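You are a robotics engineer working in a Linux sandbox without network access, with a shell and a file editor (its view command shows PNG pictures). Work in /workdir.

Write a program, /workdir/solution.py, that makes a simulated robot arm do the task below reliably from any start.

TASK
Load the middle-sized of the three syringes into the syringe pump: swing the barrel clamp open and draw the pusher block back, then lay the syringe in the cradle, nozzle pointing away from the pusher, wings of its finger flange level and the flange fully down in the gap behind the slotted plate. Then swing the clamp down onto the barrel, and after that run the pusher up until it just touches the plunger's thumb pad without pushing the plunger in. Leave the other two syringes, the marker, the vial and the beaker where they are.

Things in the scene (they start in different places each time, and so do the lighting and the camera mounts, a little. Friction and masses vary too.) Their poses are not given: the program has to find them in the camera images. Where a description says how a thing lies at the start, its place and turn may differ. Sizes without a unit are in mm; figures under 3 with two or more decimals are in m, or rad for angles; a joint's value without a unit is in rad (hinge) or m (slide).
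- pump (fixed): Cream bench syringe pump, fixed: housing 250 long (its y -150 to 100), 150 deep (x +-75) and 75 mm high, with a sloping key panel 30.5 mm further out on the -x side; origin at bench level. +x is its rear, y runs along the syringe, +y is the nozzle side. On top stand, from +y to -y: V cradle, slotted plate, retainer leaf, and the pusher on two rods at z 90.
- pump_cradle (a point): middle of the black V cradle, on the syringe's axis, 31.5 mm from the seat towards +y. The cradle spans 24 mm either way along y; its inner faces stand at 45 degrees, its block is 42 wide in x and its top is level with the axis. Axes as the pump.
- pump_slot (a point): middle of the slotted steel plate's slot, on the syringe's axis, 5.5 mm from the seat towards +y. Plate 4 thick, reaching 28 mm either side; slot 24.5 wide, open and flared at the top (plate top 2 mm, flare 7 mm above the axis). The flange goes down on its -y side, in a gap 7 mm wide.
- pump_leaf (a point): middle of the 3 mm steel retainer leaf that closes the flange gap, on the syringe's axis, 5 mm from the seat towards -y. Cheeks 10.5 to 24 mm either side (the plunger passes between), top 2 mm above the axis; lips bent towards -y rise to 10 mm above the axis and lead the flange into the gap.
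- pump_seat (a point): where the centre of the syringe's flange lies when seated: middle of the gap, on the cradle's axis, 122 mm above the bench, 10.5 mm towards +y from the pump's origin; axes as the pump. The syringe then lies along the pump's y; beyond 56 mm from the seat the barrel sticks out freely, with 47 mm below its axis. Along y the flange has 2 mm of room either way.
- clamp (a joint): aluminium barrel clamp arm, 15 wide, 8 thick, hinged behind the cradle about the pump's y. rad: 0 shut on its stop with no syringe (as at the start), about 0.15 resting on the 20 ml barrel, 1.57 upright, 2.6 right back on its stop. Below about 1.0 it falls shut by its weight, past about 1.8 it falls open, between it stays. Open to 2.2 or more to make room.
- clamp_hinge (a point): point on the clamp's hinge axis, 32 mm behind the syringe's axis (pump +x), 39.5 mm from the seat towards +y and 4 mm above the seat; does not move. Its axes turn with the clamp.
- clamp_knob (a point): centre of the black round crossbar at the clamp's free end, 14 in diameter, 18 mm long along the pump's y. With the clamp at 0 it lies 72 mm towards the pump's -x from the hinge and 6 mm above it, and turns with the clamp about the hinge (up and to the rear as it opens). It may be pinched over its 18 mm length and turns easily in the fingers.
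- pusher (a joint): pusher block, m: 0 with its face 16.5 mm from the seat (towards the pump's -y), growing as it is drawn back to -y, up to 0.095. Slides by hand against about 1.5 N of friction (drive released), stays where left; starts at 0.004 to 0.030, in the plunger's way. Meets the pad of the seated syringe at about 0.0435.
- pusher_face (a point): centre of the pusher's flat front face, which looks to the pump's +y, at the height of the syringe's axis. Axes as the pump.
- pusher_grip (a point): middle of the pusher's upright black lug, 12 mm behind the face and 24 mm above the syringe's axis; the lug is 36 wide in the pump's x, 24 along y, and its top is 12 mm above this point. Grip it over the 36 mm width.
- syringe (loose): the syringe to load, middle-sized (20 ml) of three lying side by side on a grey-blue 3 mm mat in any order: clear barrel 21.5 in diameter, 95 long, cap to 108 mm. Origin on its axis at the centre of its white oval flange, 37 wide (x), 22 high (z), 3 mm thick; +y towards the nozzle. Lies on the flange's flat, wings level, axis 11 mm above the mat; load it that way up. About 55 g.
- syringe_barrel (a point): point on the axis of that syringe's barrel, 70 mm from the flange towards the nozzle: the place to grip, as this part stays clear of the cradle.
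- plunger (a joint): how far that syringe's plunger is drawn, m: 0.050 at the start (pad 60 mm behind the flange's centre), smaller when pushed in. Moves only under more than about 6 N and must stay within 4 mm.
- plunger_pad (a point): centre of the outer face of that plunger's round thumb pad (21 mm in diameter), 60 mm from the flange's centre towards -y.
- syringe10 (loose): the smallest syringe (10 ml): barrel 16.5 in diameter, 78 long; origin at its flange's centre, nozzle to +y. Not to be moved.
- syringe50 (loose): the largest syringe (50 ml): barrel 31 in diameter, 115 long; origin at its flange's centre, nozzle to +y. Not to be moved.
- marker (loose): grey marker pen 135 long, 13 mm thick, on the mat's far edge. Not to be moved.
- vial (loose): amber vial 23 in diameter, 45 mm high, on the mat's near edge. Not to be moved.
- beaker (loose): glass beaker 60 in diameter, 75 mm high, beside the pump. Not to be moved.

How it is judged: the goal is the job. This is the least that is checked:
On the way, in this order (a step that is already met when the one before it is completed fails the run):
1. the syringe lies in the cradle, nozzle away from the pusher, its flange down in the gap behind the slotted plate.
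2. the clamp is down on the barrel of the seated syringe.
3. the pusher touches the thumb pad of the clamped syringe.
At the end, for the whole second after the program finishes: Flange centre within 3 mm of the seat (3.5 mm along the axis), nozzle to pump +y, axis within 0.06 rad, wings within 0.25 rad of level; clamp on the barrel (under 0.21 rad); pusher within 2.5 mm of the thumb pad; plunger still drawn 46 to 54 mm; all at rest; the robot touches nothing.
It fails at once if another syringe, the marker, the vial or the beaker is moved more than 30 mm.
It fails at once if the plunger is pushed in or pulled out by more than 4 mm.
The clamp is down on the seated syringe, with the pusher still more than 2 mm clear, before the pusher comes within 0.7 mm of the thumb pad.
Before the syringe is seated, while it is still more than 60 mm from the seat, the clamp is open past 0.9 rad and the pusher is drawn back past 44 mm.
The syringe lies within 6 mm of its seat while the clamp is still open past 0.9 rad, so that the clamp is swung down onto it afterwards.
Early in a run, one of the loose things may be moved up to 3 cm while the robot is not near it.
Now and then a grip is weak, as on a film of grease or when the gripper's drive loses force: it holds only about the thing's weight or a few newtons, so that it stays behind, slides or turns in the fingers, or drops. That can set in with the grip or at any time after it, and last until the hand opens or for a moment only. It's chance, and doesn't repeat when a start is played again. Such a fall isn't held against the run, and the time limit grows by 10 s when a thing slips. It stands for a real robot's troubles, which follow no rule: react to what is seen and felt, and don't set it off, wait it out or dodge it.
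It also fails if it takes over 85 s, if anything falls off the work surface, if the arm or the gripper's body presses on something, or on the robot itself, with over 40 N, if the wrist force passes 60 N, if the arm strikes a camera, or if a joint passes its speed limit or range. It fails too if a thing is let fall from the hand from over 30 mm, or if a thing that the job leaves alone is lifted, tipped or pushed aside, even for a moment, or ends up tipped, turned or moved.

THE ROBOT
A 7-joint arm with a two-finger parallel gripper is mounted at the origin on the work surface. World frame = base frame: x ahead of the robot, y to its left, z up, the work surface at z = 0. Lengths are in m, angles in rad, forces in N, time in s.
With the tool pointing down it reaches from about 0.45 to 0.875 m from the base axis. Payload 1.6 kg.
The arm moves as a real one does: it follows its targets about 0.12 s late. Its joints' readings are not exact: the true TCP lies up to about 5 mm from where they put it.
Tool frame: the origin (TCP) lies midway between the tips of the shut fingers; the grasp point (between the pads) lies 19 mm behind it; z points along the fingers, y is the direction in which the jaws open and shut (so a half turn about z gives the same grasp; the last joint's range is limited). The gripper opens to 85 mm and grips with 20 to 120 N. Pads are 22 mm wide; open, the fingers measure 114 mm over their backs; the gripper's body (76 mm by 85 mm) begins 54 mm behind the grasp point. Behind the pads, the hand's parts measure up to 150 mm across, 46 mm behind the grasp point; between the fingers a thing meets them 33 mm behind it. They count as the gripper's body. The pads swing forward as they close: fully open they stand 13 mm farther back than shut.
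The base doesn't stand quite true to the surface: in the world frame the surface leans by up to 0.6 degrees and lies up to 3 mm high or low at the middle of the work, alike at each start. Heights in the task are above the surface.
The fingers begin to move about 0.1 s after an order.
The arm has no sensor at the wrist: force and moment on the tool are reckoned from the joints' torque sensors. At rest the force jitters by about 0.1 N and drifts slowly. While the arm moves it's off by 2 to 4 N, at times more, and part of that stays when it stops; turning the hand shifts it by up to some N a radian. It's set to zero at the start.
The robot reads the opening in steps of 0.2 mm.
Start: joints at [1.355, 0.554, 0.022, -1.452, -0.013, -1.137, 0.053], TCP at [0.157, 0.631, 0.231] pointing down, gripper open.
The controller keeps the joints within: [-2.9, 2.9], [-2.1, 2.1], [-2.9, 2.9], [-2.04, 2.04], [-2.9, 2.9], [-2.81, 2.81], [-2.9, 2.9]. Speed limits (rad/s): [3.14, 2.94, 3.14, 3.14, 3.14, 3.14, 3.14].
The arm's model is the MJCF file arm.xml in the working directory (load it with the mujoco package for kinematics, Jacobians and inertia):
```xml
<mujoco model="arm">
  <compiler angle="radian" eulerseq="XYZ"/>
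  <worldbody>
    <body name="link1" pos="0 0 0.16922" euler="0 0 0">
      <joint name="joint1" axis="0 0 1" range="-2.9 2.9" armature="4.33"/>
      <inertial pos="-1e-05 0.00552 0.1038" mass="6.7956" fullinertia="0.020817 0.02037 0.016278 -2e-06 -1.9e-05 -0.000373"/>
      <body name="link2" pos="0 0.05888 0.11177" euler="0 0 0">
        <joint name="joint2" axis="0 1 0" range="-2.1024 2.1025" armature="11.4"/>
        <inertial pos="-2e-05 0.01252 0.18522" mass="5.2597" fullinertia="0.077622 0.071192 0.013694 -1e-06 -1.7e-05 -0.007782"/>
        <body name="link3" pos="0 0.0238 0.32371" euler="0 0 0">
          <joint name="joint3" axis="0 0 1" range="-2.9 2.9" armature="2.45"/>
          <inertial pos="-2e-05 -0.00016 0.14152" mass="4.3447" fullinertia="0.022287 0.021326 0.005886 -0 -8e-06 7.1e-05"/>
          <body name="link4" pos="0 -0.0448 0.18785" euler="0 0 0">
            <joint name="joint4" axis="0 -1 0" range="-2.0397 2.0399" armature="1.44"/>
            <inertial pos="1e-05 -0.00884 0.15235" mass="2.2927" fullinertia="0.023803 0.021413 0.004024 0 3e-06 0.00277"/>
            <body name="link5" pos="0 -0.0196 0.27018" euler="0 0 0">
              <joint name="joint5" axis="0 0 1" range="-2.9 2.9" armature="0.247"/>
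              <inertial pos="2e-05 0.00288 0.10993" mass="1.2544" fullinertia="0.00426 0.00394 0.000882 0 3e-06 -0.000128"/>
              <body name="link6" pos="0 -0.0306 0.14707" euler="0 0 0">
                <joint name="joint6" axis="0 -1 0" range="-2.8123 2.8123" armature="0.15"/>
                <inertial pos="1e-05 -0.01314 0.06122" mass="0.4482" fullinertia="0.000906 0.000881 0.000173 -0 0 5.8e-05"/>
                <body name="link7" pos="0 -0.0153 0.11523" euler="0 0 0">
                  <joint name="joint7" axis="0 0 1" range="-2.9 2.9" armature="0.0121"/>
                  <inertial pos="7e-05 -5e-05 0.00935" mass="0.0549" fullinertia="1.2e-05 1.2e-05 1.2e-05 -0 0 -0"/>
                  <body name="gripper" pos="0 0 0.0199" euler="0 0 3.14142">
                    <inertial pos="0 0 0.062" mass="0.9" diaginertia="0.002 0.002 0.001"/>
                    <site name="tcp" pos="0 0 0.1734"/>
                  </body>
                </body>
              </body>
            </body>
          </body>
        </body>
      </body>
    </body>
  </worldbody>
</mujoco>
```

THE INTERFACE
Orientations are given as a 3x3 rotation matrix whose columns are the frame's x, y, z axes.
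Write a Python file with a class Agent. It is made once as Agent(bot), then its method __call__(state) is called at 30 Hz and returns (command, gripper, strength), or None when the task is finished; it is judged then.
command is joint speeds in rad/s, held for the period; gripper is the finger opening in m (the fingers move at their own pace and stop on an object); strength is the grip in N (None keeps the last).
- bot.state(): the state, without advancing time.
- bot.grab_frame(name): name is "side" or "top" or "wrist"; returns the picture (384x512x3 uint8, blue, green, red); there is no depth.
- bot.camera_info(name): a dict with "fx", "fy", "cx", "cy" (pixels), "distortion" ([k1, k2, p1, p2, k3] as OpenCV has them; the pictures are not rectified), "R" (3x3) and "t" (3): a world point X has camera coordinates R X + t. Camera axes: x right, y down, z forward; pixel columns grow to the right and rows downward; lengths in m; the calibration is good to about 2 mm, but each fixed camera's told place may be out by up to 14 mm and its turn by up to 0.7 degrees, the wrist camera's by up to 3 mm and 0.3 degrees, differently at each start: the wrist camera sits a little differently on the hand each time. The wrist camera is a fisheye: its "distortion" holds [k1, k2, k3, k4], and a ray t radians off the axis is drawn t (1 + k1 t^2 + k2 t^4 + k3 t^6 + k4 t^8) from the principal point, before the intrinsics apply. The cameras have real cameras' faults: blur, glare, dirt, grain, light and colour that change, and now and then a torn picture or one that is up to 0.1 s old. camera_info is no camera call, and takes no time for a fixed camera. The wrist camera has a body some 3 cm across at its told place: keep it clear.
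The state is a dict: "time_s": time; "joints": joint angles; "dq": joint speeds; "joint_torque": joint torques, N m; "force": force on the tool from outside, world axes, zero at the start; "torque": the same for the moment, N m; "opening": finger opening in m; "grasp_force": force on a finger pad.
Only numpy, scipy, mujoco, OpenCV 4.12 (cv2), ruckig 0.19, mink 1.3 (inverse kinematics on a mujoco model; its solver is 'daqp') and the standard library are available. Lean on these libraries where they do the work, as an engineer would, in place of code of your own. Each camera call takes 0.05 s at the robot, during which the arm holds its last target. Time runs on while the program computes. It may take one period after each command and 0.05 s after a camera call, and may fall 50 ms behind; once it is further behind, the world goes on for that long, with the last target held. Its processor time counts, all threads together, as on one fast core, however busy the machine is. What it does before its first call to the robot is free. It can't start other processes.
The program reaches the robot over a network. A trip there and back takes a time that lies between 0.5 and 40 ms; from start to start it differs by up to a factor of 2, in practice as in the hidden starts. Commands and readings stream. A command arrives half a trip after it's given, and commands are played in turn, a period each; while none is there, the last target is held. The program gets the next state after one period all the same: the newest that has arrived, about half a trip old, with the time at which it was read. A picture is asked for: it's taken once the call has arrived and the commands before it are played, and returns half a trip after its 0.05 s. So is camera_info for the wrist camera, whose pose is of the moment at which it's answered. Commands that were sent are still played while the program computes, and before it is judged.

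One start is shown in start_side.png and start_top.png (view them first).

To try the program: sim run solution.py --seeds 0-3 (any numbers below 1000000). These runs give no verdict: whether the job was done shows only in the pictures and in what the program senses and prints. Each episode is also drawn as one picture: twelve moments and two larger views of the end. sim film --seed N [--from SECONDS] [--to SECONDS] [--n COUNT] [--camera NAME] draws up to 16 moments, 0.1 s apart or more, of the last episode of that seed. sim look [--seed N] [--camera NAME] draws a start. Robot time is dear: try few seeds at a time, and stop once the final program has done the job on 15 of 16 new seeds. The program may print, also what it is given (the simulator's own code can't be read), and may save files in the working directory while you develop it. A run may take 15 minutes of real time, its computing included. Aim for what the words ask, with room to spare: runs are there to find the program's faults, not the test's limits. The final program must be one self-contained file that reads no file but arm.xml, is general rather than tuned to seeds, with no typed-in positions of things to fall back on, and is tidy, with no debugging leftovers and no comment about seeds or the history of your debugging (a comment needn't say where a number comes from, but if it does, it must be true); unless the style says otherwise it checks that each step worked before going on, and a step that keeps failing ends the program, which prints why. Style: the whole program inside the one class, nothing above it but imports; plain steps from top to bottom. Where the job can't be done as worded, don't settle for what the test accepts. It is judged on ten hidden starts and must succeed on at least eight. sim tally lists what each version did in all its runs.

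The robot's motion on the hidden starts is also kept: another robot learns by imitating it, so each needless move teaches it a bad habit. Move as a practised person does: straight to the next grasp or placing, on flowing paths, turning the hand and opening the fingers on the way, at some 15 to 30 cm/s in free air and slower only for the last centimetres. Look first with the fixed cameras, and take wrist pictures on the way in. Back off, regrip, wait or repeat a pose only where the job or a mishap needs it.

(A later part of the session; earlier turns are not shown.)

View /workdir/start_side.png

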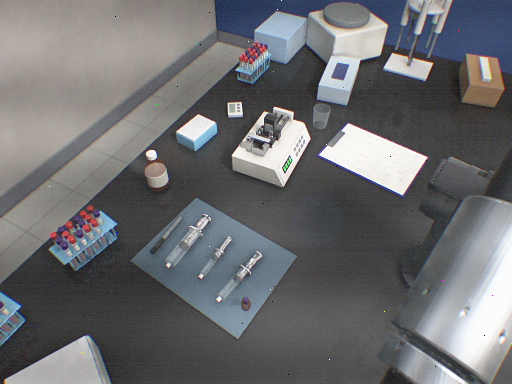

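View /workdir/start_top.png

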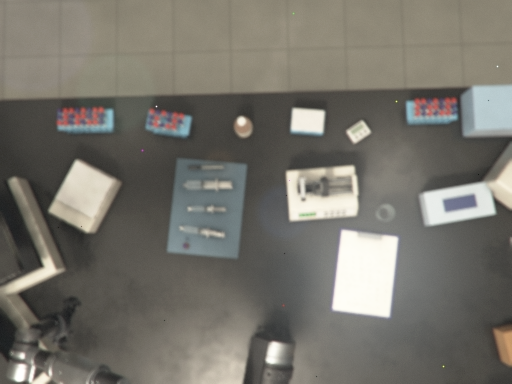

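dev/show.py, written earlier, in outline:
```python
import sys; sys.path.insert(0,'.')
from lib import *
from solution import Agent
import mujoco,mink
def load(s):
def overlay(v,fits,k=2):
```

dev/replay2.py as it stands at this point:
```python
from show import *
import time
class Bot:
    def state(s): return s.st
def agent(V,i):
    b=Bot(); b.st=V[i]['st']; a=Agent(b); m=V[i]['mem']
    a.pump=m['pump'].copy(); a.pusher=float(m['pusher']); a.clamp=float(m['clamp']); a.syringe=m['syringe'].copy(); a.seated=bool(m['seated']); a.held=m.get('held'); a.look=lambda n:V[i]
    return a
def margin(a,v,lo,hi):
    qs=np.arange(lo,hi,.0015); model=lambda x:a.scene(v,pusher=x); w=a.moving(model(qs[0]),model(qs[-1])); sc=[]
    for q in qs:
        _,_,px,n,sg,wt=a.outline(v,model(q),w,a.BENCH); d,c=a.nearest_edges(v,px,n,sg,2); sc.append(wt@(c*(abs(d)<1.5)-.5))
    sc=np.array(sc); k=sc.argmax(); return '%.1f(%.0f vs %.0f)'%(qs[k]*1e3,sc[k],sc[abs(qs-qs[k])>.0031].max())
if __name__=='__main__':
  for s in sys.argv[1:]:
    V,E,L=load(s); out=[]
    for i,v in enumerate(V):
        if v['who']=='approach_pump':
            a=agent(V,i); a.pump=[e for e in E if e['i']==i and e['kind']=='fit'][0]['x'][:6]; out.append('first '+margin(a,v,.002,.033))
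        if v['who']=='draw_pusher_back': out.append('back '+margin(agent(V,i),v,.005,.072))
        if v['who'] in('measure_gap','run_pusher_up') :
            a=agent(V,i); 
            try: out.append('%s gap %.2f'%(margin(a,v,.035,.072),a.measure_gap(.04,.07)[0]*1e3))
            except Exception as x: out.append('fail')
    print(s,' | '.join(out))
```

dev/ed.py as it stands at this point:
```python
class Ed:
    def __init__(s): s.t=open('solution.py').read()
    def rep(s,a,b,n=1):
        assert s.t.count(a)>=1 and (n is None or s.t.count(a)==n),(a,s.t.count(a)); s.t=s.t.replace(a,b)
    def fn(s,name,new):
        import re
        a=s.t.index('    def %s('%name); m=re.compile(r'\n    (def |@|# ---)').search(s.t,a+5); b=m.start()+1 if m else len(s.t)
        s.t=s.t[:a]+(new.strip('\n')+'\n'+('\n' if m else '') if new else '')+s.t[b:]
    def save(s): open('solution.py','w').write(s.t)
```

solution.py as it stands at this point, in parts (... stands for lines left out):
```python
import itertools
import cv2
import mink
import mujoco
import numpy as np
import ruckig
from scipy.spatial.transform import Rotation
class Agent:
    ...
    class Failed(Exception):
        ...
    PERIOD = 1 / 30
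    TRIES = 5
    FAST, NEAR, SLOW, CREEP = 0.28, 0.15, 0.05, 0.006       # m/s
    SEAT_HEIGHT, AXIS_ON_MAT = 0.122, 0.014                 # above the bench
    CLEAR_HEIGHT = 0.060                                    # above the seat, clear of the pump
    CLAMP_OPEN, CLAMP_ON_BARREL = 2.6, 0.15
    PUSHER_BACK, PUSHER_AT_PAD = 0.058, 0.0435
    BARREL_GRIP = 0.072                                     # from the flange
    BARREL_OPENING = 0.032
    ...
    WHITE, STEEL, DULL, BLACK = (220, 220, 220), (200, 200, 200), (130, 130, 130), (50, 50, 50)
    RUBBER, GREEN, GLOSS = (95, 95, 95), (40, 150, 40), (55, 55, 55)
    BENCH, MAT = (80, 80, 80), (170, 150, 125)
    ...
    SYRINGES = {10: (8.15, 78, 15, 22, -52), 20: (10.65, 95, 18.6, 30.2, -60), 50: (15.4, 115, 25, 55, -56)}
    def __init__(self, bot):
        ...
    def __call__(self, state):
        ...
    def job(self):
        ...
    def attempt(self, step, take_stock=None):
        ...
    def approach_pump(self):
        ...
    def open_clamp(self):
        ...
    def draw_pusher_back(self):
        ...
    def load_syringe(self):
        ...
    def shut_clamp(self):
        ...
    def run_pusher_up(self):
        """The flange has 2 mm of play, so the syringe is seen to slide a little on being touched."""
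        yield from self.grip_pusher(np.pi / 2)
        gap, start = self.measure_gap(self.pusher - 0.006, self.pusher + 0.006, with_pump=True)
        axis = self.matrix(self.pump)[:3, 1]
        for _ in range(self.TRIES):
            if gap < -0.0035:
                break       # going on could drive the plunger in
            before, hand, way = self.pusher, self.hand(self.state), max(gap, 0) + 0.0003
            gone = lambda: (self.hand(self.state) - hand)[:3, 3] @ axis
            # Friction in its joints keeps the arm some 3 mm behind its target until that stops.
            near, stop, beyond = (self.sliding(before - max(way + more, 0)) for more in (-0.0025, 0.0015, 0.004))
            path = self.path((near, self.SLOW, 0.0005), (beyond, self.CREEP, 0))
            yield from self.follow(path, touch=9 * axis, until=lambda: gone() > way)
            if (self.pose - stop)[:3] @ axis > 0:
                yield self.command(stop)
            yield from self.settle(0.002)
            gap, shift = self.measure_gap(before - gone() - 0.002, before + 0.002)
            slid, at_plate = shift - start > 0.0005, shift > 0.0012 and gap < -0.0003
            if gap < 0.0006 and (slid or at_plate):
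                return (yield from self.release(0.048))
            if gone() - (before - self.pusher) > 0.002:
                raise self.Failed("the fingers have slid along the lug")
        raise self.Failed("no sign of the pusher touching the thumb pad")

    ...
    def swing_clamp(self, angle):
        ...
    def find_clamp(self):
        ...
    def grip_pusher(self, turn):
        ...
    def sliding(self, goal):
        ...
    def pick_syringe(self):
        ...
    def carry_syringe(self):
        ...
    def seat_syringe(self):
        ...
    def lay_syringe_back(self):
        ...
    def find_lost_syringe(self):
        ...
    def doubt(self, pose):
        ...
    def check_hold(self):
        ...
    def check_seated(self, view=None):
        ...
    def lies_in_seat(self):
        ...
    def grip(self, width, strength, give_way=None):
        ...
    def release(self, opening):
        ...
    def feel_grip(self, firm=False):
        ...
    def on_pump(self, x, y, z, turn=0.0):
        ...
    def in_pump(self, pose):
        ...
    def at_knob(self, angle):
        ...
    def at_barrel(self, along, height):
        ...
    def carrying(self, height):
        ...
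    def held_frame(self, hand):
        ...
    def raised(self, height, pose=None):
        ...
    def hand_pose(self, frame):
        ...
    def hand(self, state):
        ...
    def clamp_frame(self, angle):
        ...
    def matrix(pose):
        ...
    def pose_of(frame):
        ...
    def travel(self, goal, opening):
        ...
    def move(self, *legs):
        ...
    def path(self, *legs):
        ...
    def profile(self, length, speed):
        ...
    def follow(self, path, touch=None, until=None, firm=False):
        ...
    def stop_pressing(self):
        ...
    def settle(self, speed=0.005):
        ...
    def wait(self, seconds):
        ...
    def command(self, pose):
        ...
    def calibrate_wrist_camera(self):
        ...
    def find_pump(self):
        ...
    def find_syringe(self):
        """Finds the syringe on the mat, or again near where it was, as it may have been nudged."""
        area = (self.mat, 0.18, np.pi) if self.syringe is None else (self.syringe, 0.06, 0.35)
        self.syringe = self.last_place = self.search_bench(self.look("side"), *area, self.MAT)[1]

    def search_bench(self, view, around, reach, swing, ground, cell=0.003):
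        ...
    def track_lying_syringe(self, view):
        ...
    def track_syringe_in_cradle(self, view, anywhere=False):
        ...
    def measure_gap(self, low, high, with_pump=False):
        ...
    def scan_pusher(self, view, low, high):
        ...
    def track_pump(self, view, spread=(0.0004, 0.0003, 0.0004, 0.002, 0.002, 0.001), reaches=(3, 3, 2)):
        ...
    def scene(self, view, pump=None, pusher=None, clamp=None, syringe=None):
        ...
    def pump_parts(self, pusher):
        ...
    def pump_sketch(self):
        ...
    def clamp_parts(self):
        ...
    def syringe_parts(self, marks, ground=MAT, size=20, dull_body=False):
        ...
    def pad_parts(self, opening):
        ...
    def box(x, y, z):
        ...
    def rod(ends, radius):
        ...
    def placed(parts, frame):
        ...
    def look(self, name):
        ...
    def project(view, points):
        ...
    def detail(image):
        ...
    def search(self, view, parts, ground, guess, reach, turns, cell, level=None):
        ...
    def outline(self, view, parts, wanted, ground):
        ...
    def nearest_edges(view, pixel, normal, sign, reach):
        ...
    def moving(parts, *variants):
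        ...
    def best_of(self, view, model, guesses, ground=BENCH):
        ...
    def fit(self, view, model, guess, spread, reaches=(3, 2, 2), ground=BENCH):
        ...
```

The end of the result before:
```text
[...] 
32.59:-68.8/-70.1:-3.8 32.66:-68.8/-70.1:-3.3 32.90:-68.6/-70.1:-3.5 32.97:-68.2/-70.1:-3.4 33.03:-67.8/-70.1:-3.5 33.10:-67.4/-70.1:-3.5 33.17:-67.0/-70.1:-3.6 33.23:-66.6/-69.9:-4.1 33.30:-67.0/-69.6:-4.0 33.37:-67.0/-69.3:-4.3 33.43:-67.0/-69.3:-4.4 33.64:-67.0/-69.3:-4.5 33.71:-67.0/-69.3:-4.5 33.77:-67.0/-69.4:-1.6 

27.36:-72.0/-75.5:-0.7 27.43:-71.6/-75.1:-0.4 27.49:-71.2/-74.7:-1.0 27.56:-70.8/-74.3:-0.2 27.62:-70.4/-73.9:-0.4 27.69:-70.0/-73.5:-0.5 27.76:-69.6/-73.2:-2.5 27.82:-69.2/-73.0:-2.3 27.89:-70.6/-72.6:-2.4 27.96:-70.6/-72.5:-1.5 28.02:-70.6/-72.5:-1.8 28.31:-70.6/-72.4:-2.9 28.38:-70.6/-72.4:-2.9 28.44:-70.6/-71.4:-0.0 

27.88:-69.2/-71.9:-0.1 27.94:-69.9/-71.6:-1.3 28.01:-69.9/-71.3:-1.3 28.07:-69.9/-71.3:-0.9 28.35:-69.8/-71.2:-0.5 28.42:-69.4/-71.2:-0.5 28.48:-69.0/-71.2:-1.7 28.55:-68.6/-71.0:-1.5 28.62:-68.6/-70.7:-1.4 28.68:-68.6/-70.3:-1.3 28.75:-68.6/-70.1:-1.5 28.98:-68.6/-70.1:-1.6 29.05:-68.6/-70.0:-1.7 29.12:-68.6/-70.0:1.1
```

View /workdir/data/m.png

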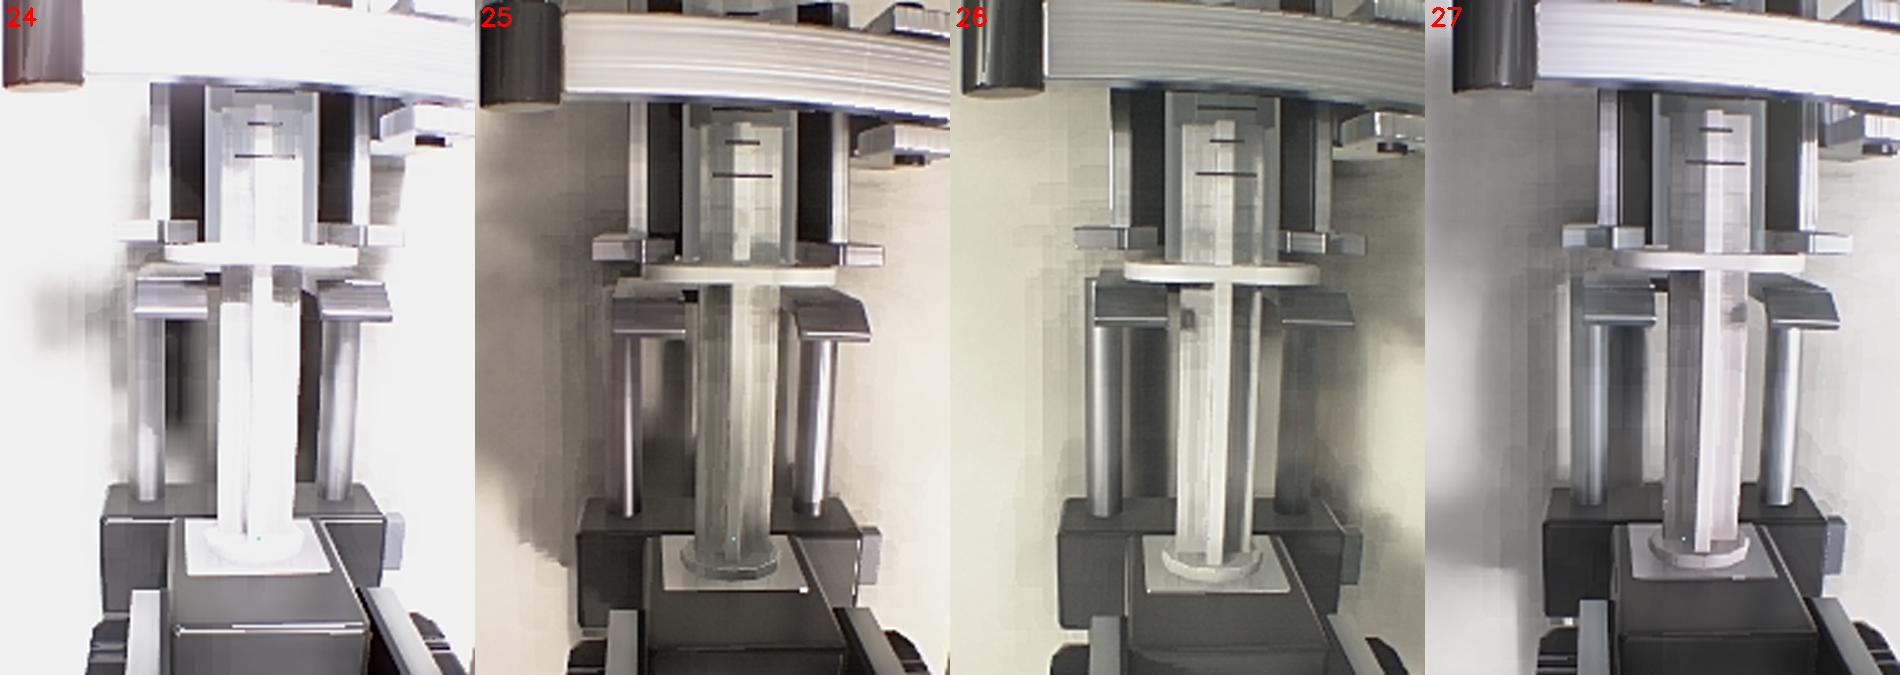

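```bash
cd /workdir && python dev/show.py 25 | grep -e find_syringe -e lying -e find_pump; python - <<'E'
import sys; sys.path.insert(0,'dev')
from show import *
V,E,L=load(25)
for i,v in enumerate(V[:13]): print(i,v['name'],v['who'])
ims=[cv2.resize(V[i]['image'],None,fx=1.5,fy=1.5) for i in (1,3,6,7)]
cv2.imwrite('data/m.png',tile(ims,2))
E
```

View /workdir/data/m.png

```text
1 0.1 find_pump search find_pump [ 542.7 -174.8  122.     0.     0.   -41.6] 0.58 cpu 0.576
1 0.1 find_pump search find_pump [ 546.9 -171.   122.     0.     0.   -41.6] 0.55 cpu 0.044
2 0.2 find_pump search find_pump [ 551.2 -163.2  122.     0.     0.   -41.6] 0.38 cpu 0.040
1 0.1 find_pump search find_pump [454.3 185.3   3.    0.    0.  400. ] 0.58 cpu 0.282
3 0.6 find_syringe search <lambda> [398.  122.6  14.    0.    0.  433.1] 0.36 cpu 0.666
3 0.6 find_syringe search <lambda> [395.5 128.   14.    0.    0.  433.1] 0.63 cpu 0.008
3 0.6 find_syringe search <lambda> [ 418.6   92.4   14.     0.     0.  3574.7] 0.13 cpu 0.016
3 0.6 find_syringe search <lambda> [554.  197.9  14.    0.    0.  565.3] 0.32 cpu 0.008
3 0.6 find_syringe search <lambda> [ 511.   209.7   14.     0.     0.  3706.9] 0.12 cpu 0.012
3 0.6 find_syringe search <lambda> [395.6 125.3  14.    0.    0.  499.2] 0.49 cpu 0.008
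3 0.6 find_syringe search <lambda> [ 421.    91.3   14.     0.     0.  3640.8] 0.15 cpu 0.012
3 0.6 find_syringe search <lambda> [  371.9   177.     14.      0.      0.  -2675.5] 0.36 cpu 0.008
3 0.6 find_syringe search <lambda> [386.8 154.2  14.    0.    0.  466.1] 0.13 cpu 0.012
3 0.6 find_syringe search <lambda> [  373.6   177.1    14.      0.      0.  -2741.6] 0.35 cpu 0.012
3 0.6 find_syringe search <lambda> [  360.1   216.9    14.      0.      0.  -2741.6] 0.15 cpu 0.012
3 0.6 find_syringe search <lambda> [ 373.6  177.1   14.     0.     0.  3541.6] 0.35 cpu 0.008
3 0.6 find_syringe search <lambda> [ 360.1  216.9   14.     0.     0.  3541.6] 0.15 cpu 0.012
3 0.6 find_syringe search <lambda> [396.5 127.7  14.    0.    0.  366.9] 0.44 cpu 0.008
3 0.6 find_syringe search <lambda> [437.  156.1  14.    0.    0.  366.9] 0.15 cpu 0.012
3 0.6 find_syringe search <lambda> [  428.7    65.     14.      0.      0.  -2609.3] 0.29 cpu 0.008
3 0.6 find_syringe search <lambda> [  424.2    90.2    14.      0.      0.  -2609.3] 0.14 cpu 0.012
6 11.8 find_syringe search <lambda> [398.7 122.6  14.    0.    0.  433.1] 0.35 cpu 0.044
6 11.8 find_syringe search <lambda> [396.2 128.1  14.    0.    0.  433.1] 0.60 cpu 0.012
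6 11.8 find_syringe search <lambda> [ 405.4  122.4   14.     0.     0.  3574.7] 0.12 cpu 0.016
6 11.8 find_syringe search <lambda> [396.7 127.4  14.    0.    0.  363.1] 0.41 cpu 0.012
6 11.8 find_syringe search <lambda> [437.3 155.6  14.    0.    0.  363.1] 0.15 cpu 0.016
6 11.8 find_syringe search <lambda> [395.6 128.7  14.    0.    0.  503.1] 0.48 cpu 0.012
6 11.8 find_syringe search <lambda> [ 420.    90.7   14.     0.     0.  3644.7] 0.15 cpu 0.016
6 11.8 find_syringe search <lambda> [394.1 125.2  14.    0.    0.  573.1] 0.28 cpu 0.012
6 11.8 find_syringe search <lambda> [ 423.6   90.6   14.     0.     0.  3714.7] 0.14 cpu 0.012
6 11.8 find_syringe search <lambda> [393.2 121.5  14.    0.    0.  643.1] 0.20 cpu 0.012
6 11.8 find_syringe search <lambda> [345.2 115.5  14.    0.    0.  643.1] 0.14 cpu 0.012
7 14.6 <genexpr> fit track_lying_syringe [378.3 168.8  16.4  -0.1   0.1 476.4] 0.34 cpu 0.028
7 14.6 <genexpr> fit track_lying_syringe [378.3 168.8  16.4  -0.    0.2 476.4] 0.42 cpu 0.020
8 15.0 <genexpr> fit track_lying_syringe [435.8 125.7  15.1   0.2   0.3 785.3] 0.19 cpu 0.036
8 15.0 <genexpr> fit track_lying_syringe [434.5 126.5  14.7   0.    0.  781.4] 0.16 cpu 0.016
12 19.8 <genexpr> fit track_lying_syringe [562.4 184.8  15.2  -1.1  -0.7 561.2] 0.93 cpu 0.028
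12 19.8 <genexpr> fit track_lying_syringe [562.3 184.7  14.6  -0.3  -0.2 561.2] 0.94 cpu 0.015
0 wrist calibrate_wrist_camera
1 top find_pump
2 side find_pump
3 side find_syringe
4 wrist approach_pump
5 wrist draw_pusher_back
6 side find_syringe
7 wrist <genexpr>
8 wrist <genexpr>
9 wrist find_lost_syringe
10 top find_lost_syringe
11 side find_lost_syringe
12 wrist <genexpr>
```

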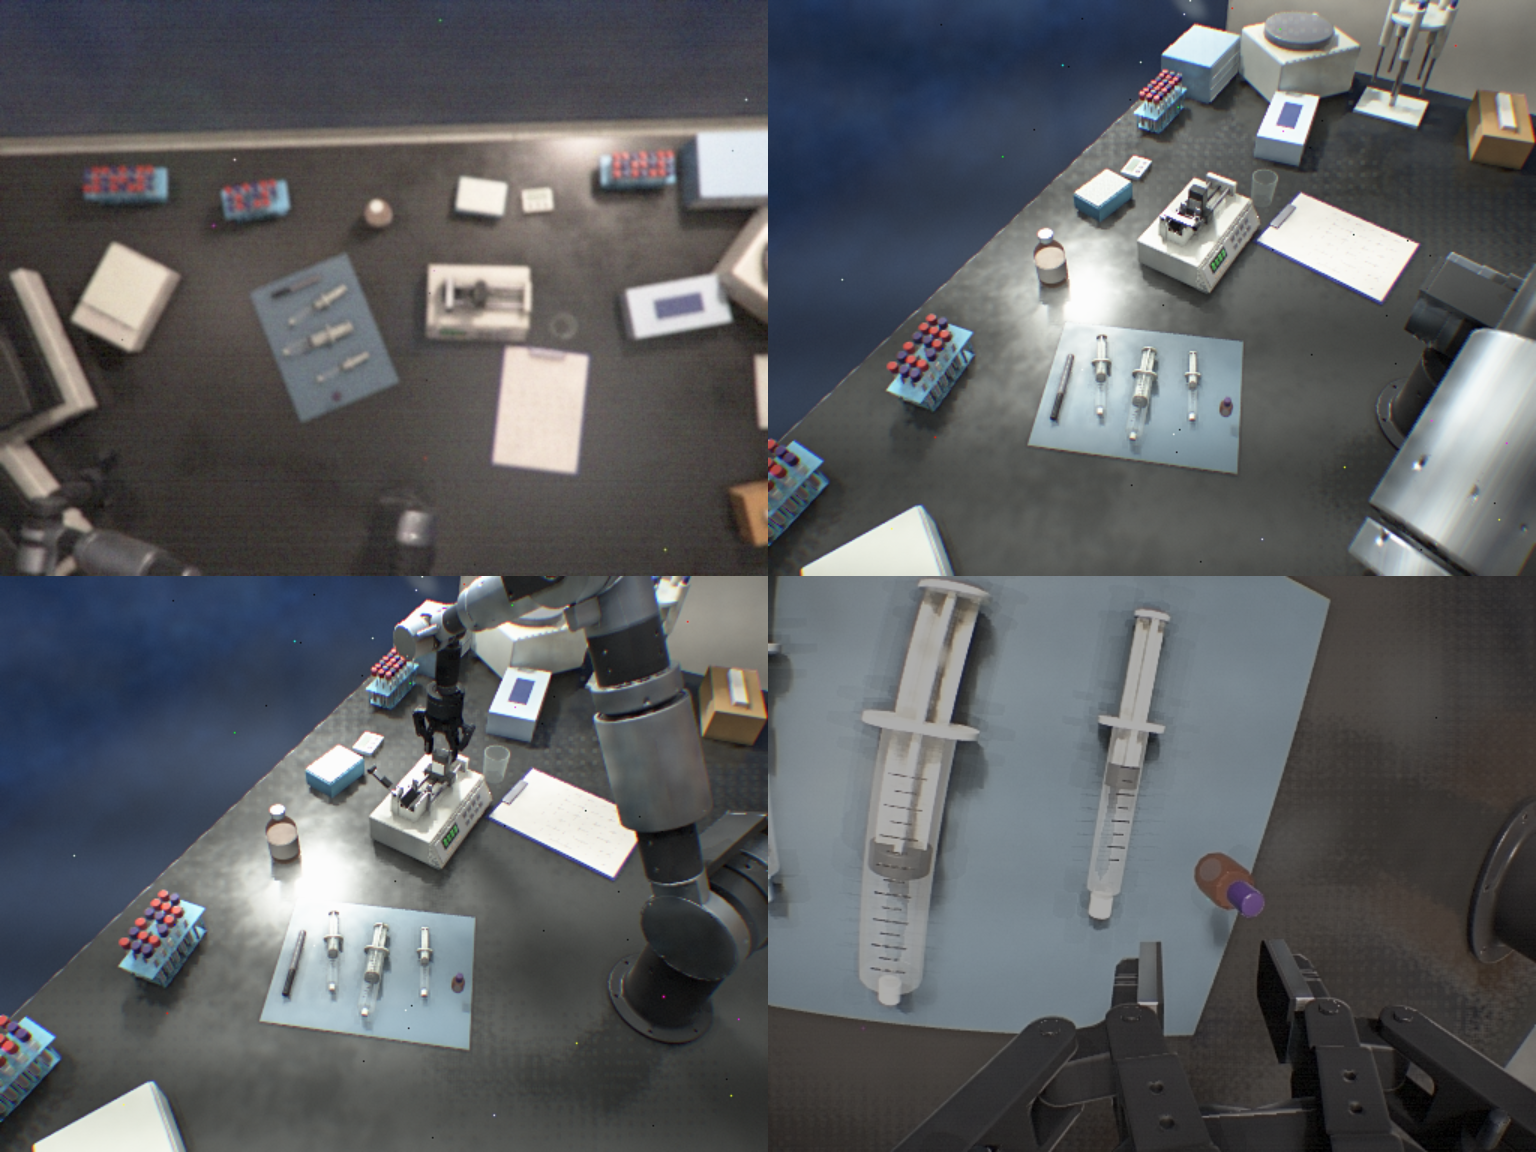

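```bash
cd /workdir && cat > dev/t11.py <<'E'
from replay2 import *
ims=[]
for s in [25,21,7,4,26,14]:
    V,E,L=load(s); v=V[3]; b=Bot(); b.st=V[0]['st']; a=Agent(b)
    truth=[e for e in E if 'syringe' in e['who'] and e['kind']=='fit' and len(e['x'])==6 and abs(e['x'][2]-.014)<.005 and e['match']>.6][0]['x']; truth[2]=.014
    r=a.search(v,a.syringe_parts(False),a.MAT,truth,.03,truth[5]+np.linspace(-.1,.1,11),.003); print(s,[(round(x,2),((p-truth)[[0,1,5]]*1e3).round()) for x,p in r[:3]])
    for lv in (.005,.014,.025): 
        print('   cells',[round(a.search(v,a.syringe_parts(False),a.MAT,np.r_[truth[:2],lv],.04,truth[5]+np.linspace(-.1,.1,11),c)[0][0],2) for c in (.002,.0025,.003,.004)])
    p=r[0][1]; px=a.project(v,p[None,:3])[0].astype(int)
    im=cv2.resize(v['image'],None,fx=7,fy=7,interpolation=cv2.INTER_CUBIC); im2=im.copy()
    for pts,sh in a.placed(a.syringe_parts(False),a.matrix(p)): cv2.polylines(im2,[cv2.convexHull(np.int32((a.project(v,pts)+.5)*7))],True,(0,0,255),1)
    for q in (im,im2): ims.append(cv2.getRectSubPix(q,(330,600),(float(px[0]*7),float(px[1]*7))))
cv2.imwrite('data/m.png',tile(ims,6))
E
python dev/t11.py
```

View /workdir/data/m.png

```text
25 [(0.31, array([  0.,   0., -20.])), (0.3, array([0., 0., 0.])), (0.29, array([  0.,   0., -40.]))]
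   cells [0.3, 0.3, 0.31, 0.26]
   cells [0.29, 0.3, 0.3, 0.27]
   cells [0.3, 0.3, 0.3, 0.26]
21 [(0.43, array([-12.,  -1.,   0.])), (0.41, array([-12.,  -0., -20.])), (0.41, array([-12.,  -1.,  20.]))]
   cells [0.32, 0.38, 0.43, 0.5]
   cells [0.31, 0.36, 0.42, 0.52]
   cells [0.28, 0.36, 0.4, 0.51]
7 [(0.47, array([4., 5., 0.])), (0.45, array([  4.,   5., -20.])), (0.45, array([ 4.,  5., 20.]))]
   cells [0.4, 0.43, 0.47, 0.49]
   cells [0.41, 0.42, 0.47, 0.51]
   cells [0.37, 0.42, 0.46, 0.52]
4 [(0.54, array([-3.,  1.,  0.])), (0.53, array([ -3.,   1., -20.])), (0.5, array([-3.,  1., 20.]))]
   cells [0.42, 0.5, 0.54, 0.61]
   cells [0.41, 0.49, 0.53, 0.6]
   cells [0.39, 0.44, 0.51, 0.57]
26 [(0.71, array([4., 1., 0.])), (0.7, array([ 4.,  1., 20.])), (0.67, array([  4.,   1., -20.]))]
   cells [0.58, 0.67, 0.71, 0.77]
   cells [0.62, 0.7, 0.71, 0.76]
   cells [0.63, 0.67, 0.72, 0.77]
14 [(0.63, array([-1.,  9.,  0.])), (0.62, array([-1.,  9., 20.])), (0.62, array([ -1.,   9., -20.]))]
   cells [0.47, 0.58, 0.63, 0.71]
   cells [0.47, 0.59, 0.63, 0.7]
   cells [0.48, 0.59, 0.63, 0.72]
```

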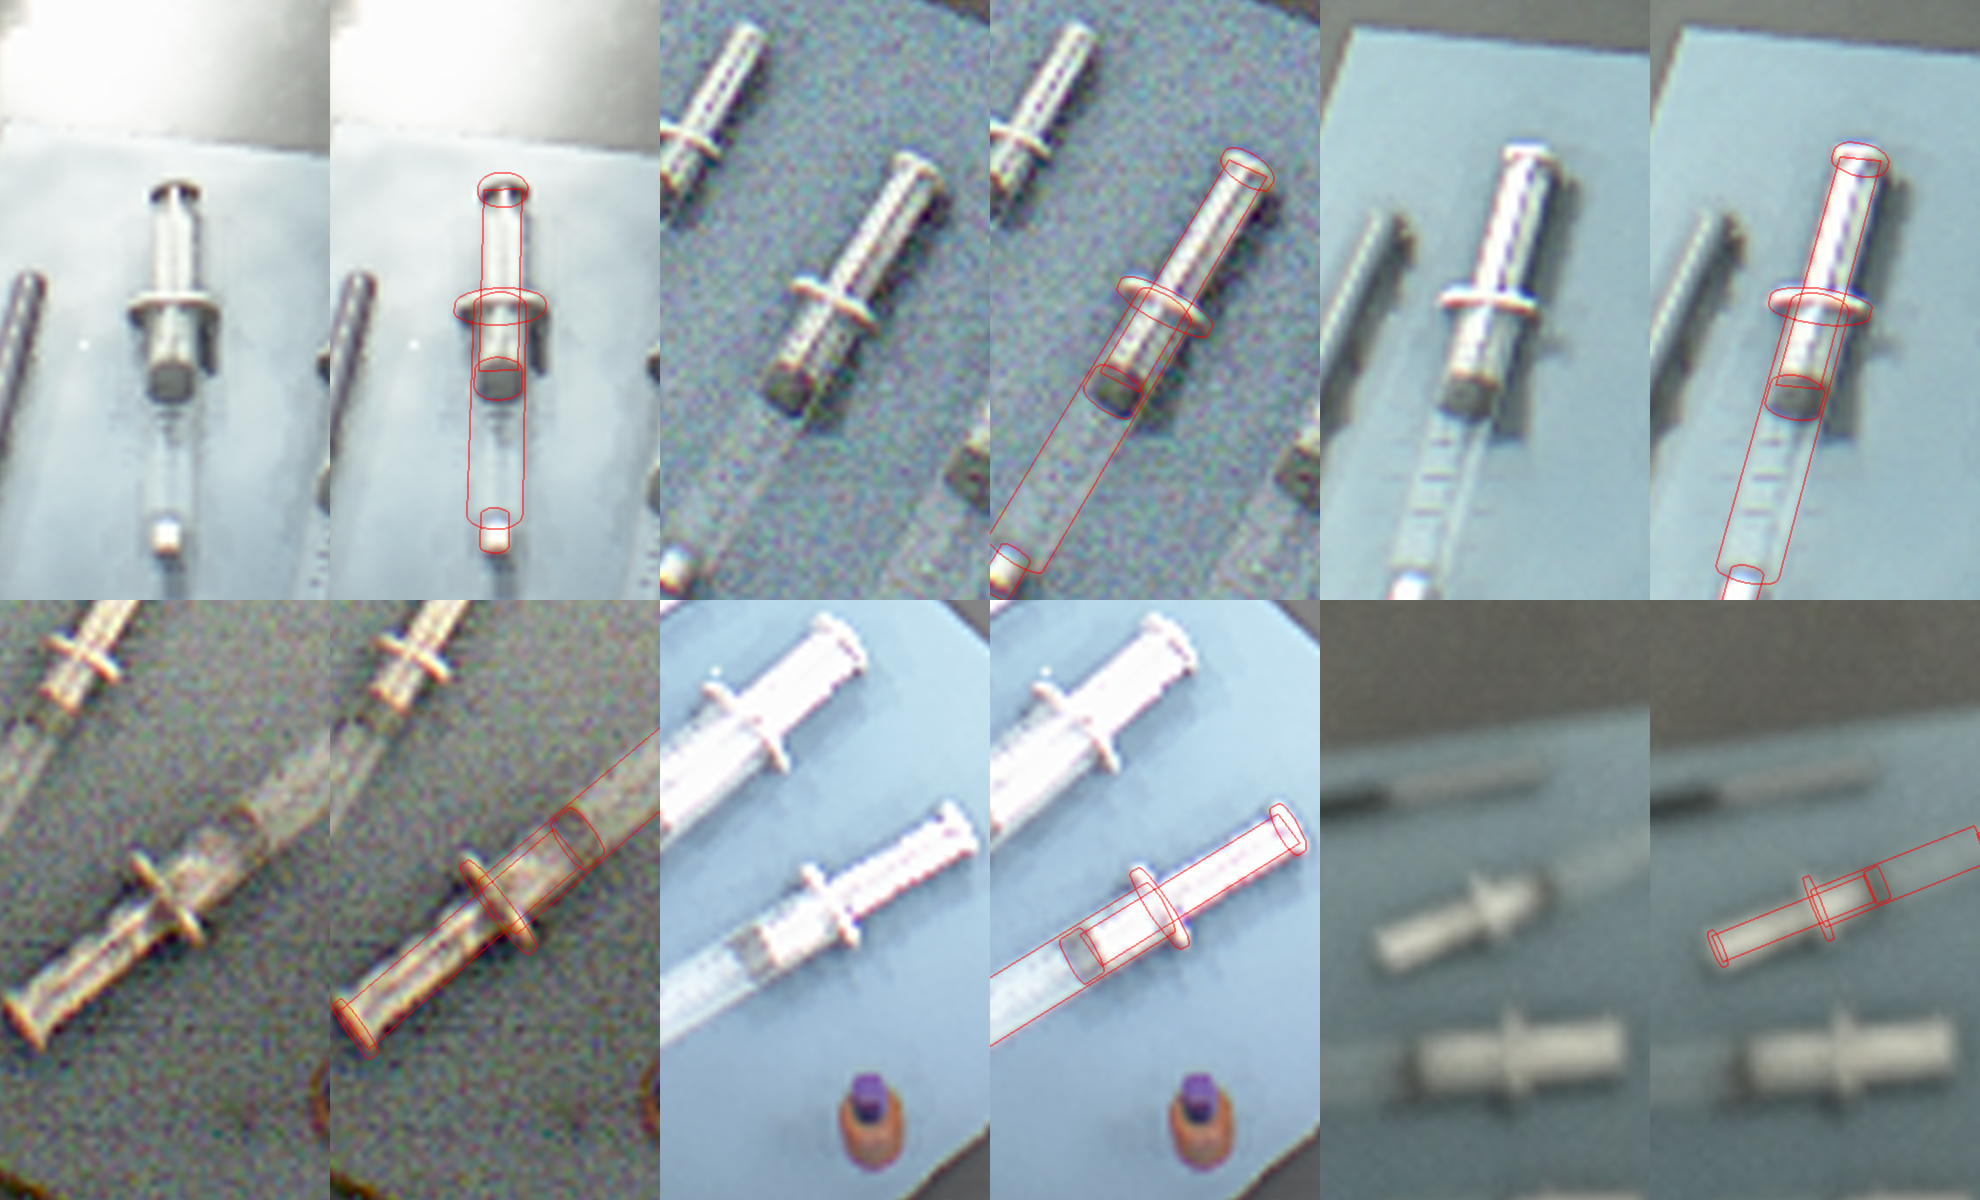

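```bash
cd /workdir && cat > dev/e8.py <<'E'
import sys; sys.path.insert(0,'dev')
from ed import Ed
e=Ed()
e.rep('''        self.syringe = self.last_place = self.search_bench(self.look("side"), *area, self.MAT)[1]
''','''        found = [self.search_bench(self.look("side"), *area, self.MAT)]
        if found[0][0] < 0.45:      # glare may hide it from one camera
            found.append(self.search_bench(self.look("top"), *area, self.MAT))
        self.syringe = self.last_place = max(found, key=lambda item: item[0])[1]
''')
e.rep("max(gap, 0) + 0.0003","max(gap, 0) + 0.0006")
e.save()
E
python dev/e8.py; cat > dev/t12.py <<'E'
from replay2 import *
for s in [1,2,3,4,5,6,7,8,11,12,13,14,20,21,22,23,24,25,26,27]:
    V,E,L=load(s); out=[]
    b=Bot(); b.st=V[0]['st']; a=Agent(b); views={'top':V[1],'side':V[2]}; a.look=lambda n:views[n]
    a.find_pump()
    truth=[e for e in E if 'syringe' in e['who'] and e['kind']=='fit' and len(e['x'])==6 and abs(e['x'][2]-.014)<.005 and e['match']>.6][0]['x']
    for v in (V[2],V[1]):
        sc,p=a.search_bench(v,a.mat,.18,np.pi,a.MAT); out.append('%s %.2f err %s %.2f'%(v['name'],sc,((p-truth)[[0,1]]*1e3).round(),np.sin(p[5]-truth[5])))
    print(s,' | '.join(out))
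E
python dev/t12.py
```

```text
1 side 0.64 err [-7.  6.] -0.00 | top 0.67 err [-7. 12.] -0.00
2 side 0.65 err [18.  3.] 0.01 | top 0.57 err [18.  9.] 0.01
3 side 0.62 err [  6. -12.] 0.01 | top 0.63 err [  5. -15.] 0.01
4 side 0.49 err [-4. -3.] -0.03 | top 0.67 err [-0.  5.] -0.03
5 side 0.65 err [-1. -2.] -0.02 | top 0.65 err [4. 2.] -0.02
6 side 0.63 err [ 5. -4.] 0.01 | top 0.55 err [ 2. -6.] 0.01
7 side 0.44 err [ 7. -2.] 0.03 | top 0.63 err [6. 1.] 0.03
8 side 0.64 err [ -1. -16.] -0.03 | top 0.69 err [  2. -17.] -0.03
11 side 0.70 err [-4. -1.] -0.01 | top 0.63 err [ 2. -8.] -0.01
12 side 0.59 err [2. 7.] 0.01 | top 0.65 err [11.  8.] 0.01
13 side 0.67 err [8. 4.] 0.00 | top 0.51 err [10.  3.] 0.00
14 side 0.30 err [7. 2.] 0.05 | top 0.62 err [7. 3.] -0.01
20 side 0.64 err [  3. -12.] -0.03 | top 0.63 err [  6. -12.] -0.03
21 side 0.41 err [6. 1.] 0.02 | top 0.64 err [ 5. 19.] 0.02
22 side 0.52 err [-1. -5.] 0.02 | top 0.63 err [ 4. -1.] -0.05
23 side 0.50 err [ -6. -13.] -0.02 | top 0.68 err [ 3. -1.] -0.02
24 side 0.74 err [-2.  6.] 0.00 | top 0.67 err [-4.  0.] 0.00
25 side 0.00 err [-167.  -66.] -0.13 | top 0.61 err [-12.  -6.] 0.00
26 side 0.66 err [-8.  4.] -0.03 | top 0.64 err [-2.  4.] -0.03
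27 side 0.49 err [ 4. -8.] 0.01 | top 0.67 err [-2. -7.] 0.01
```

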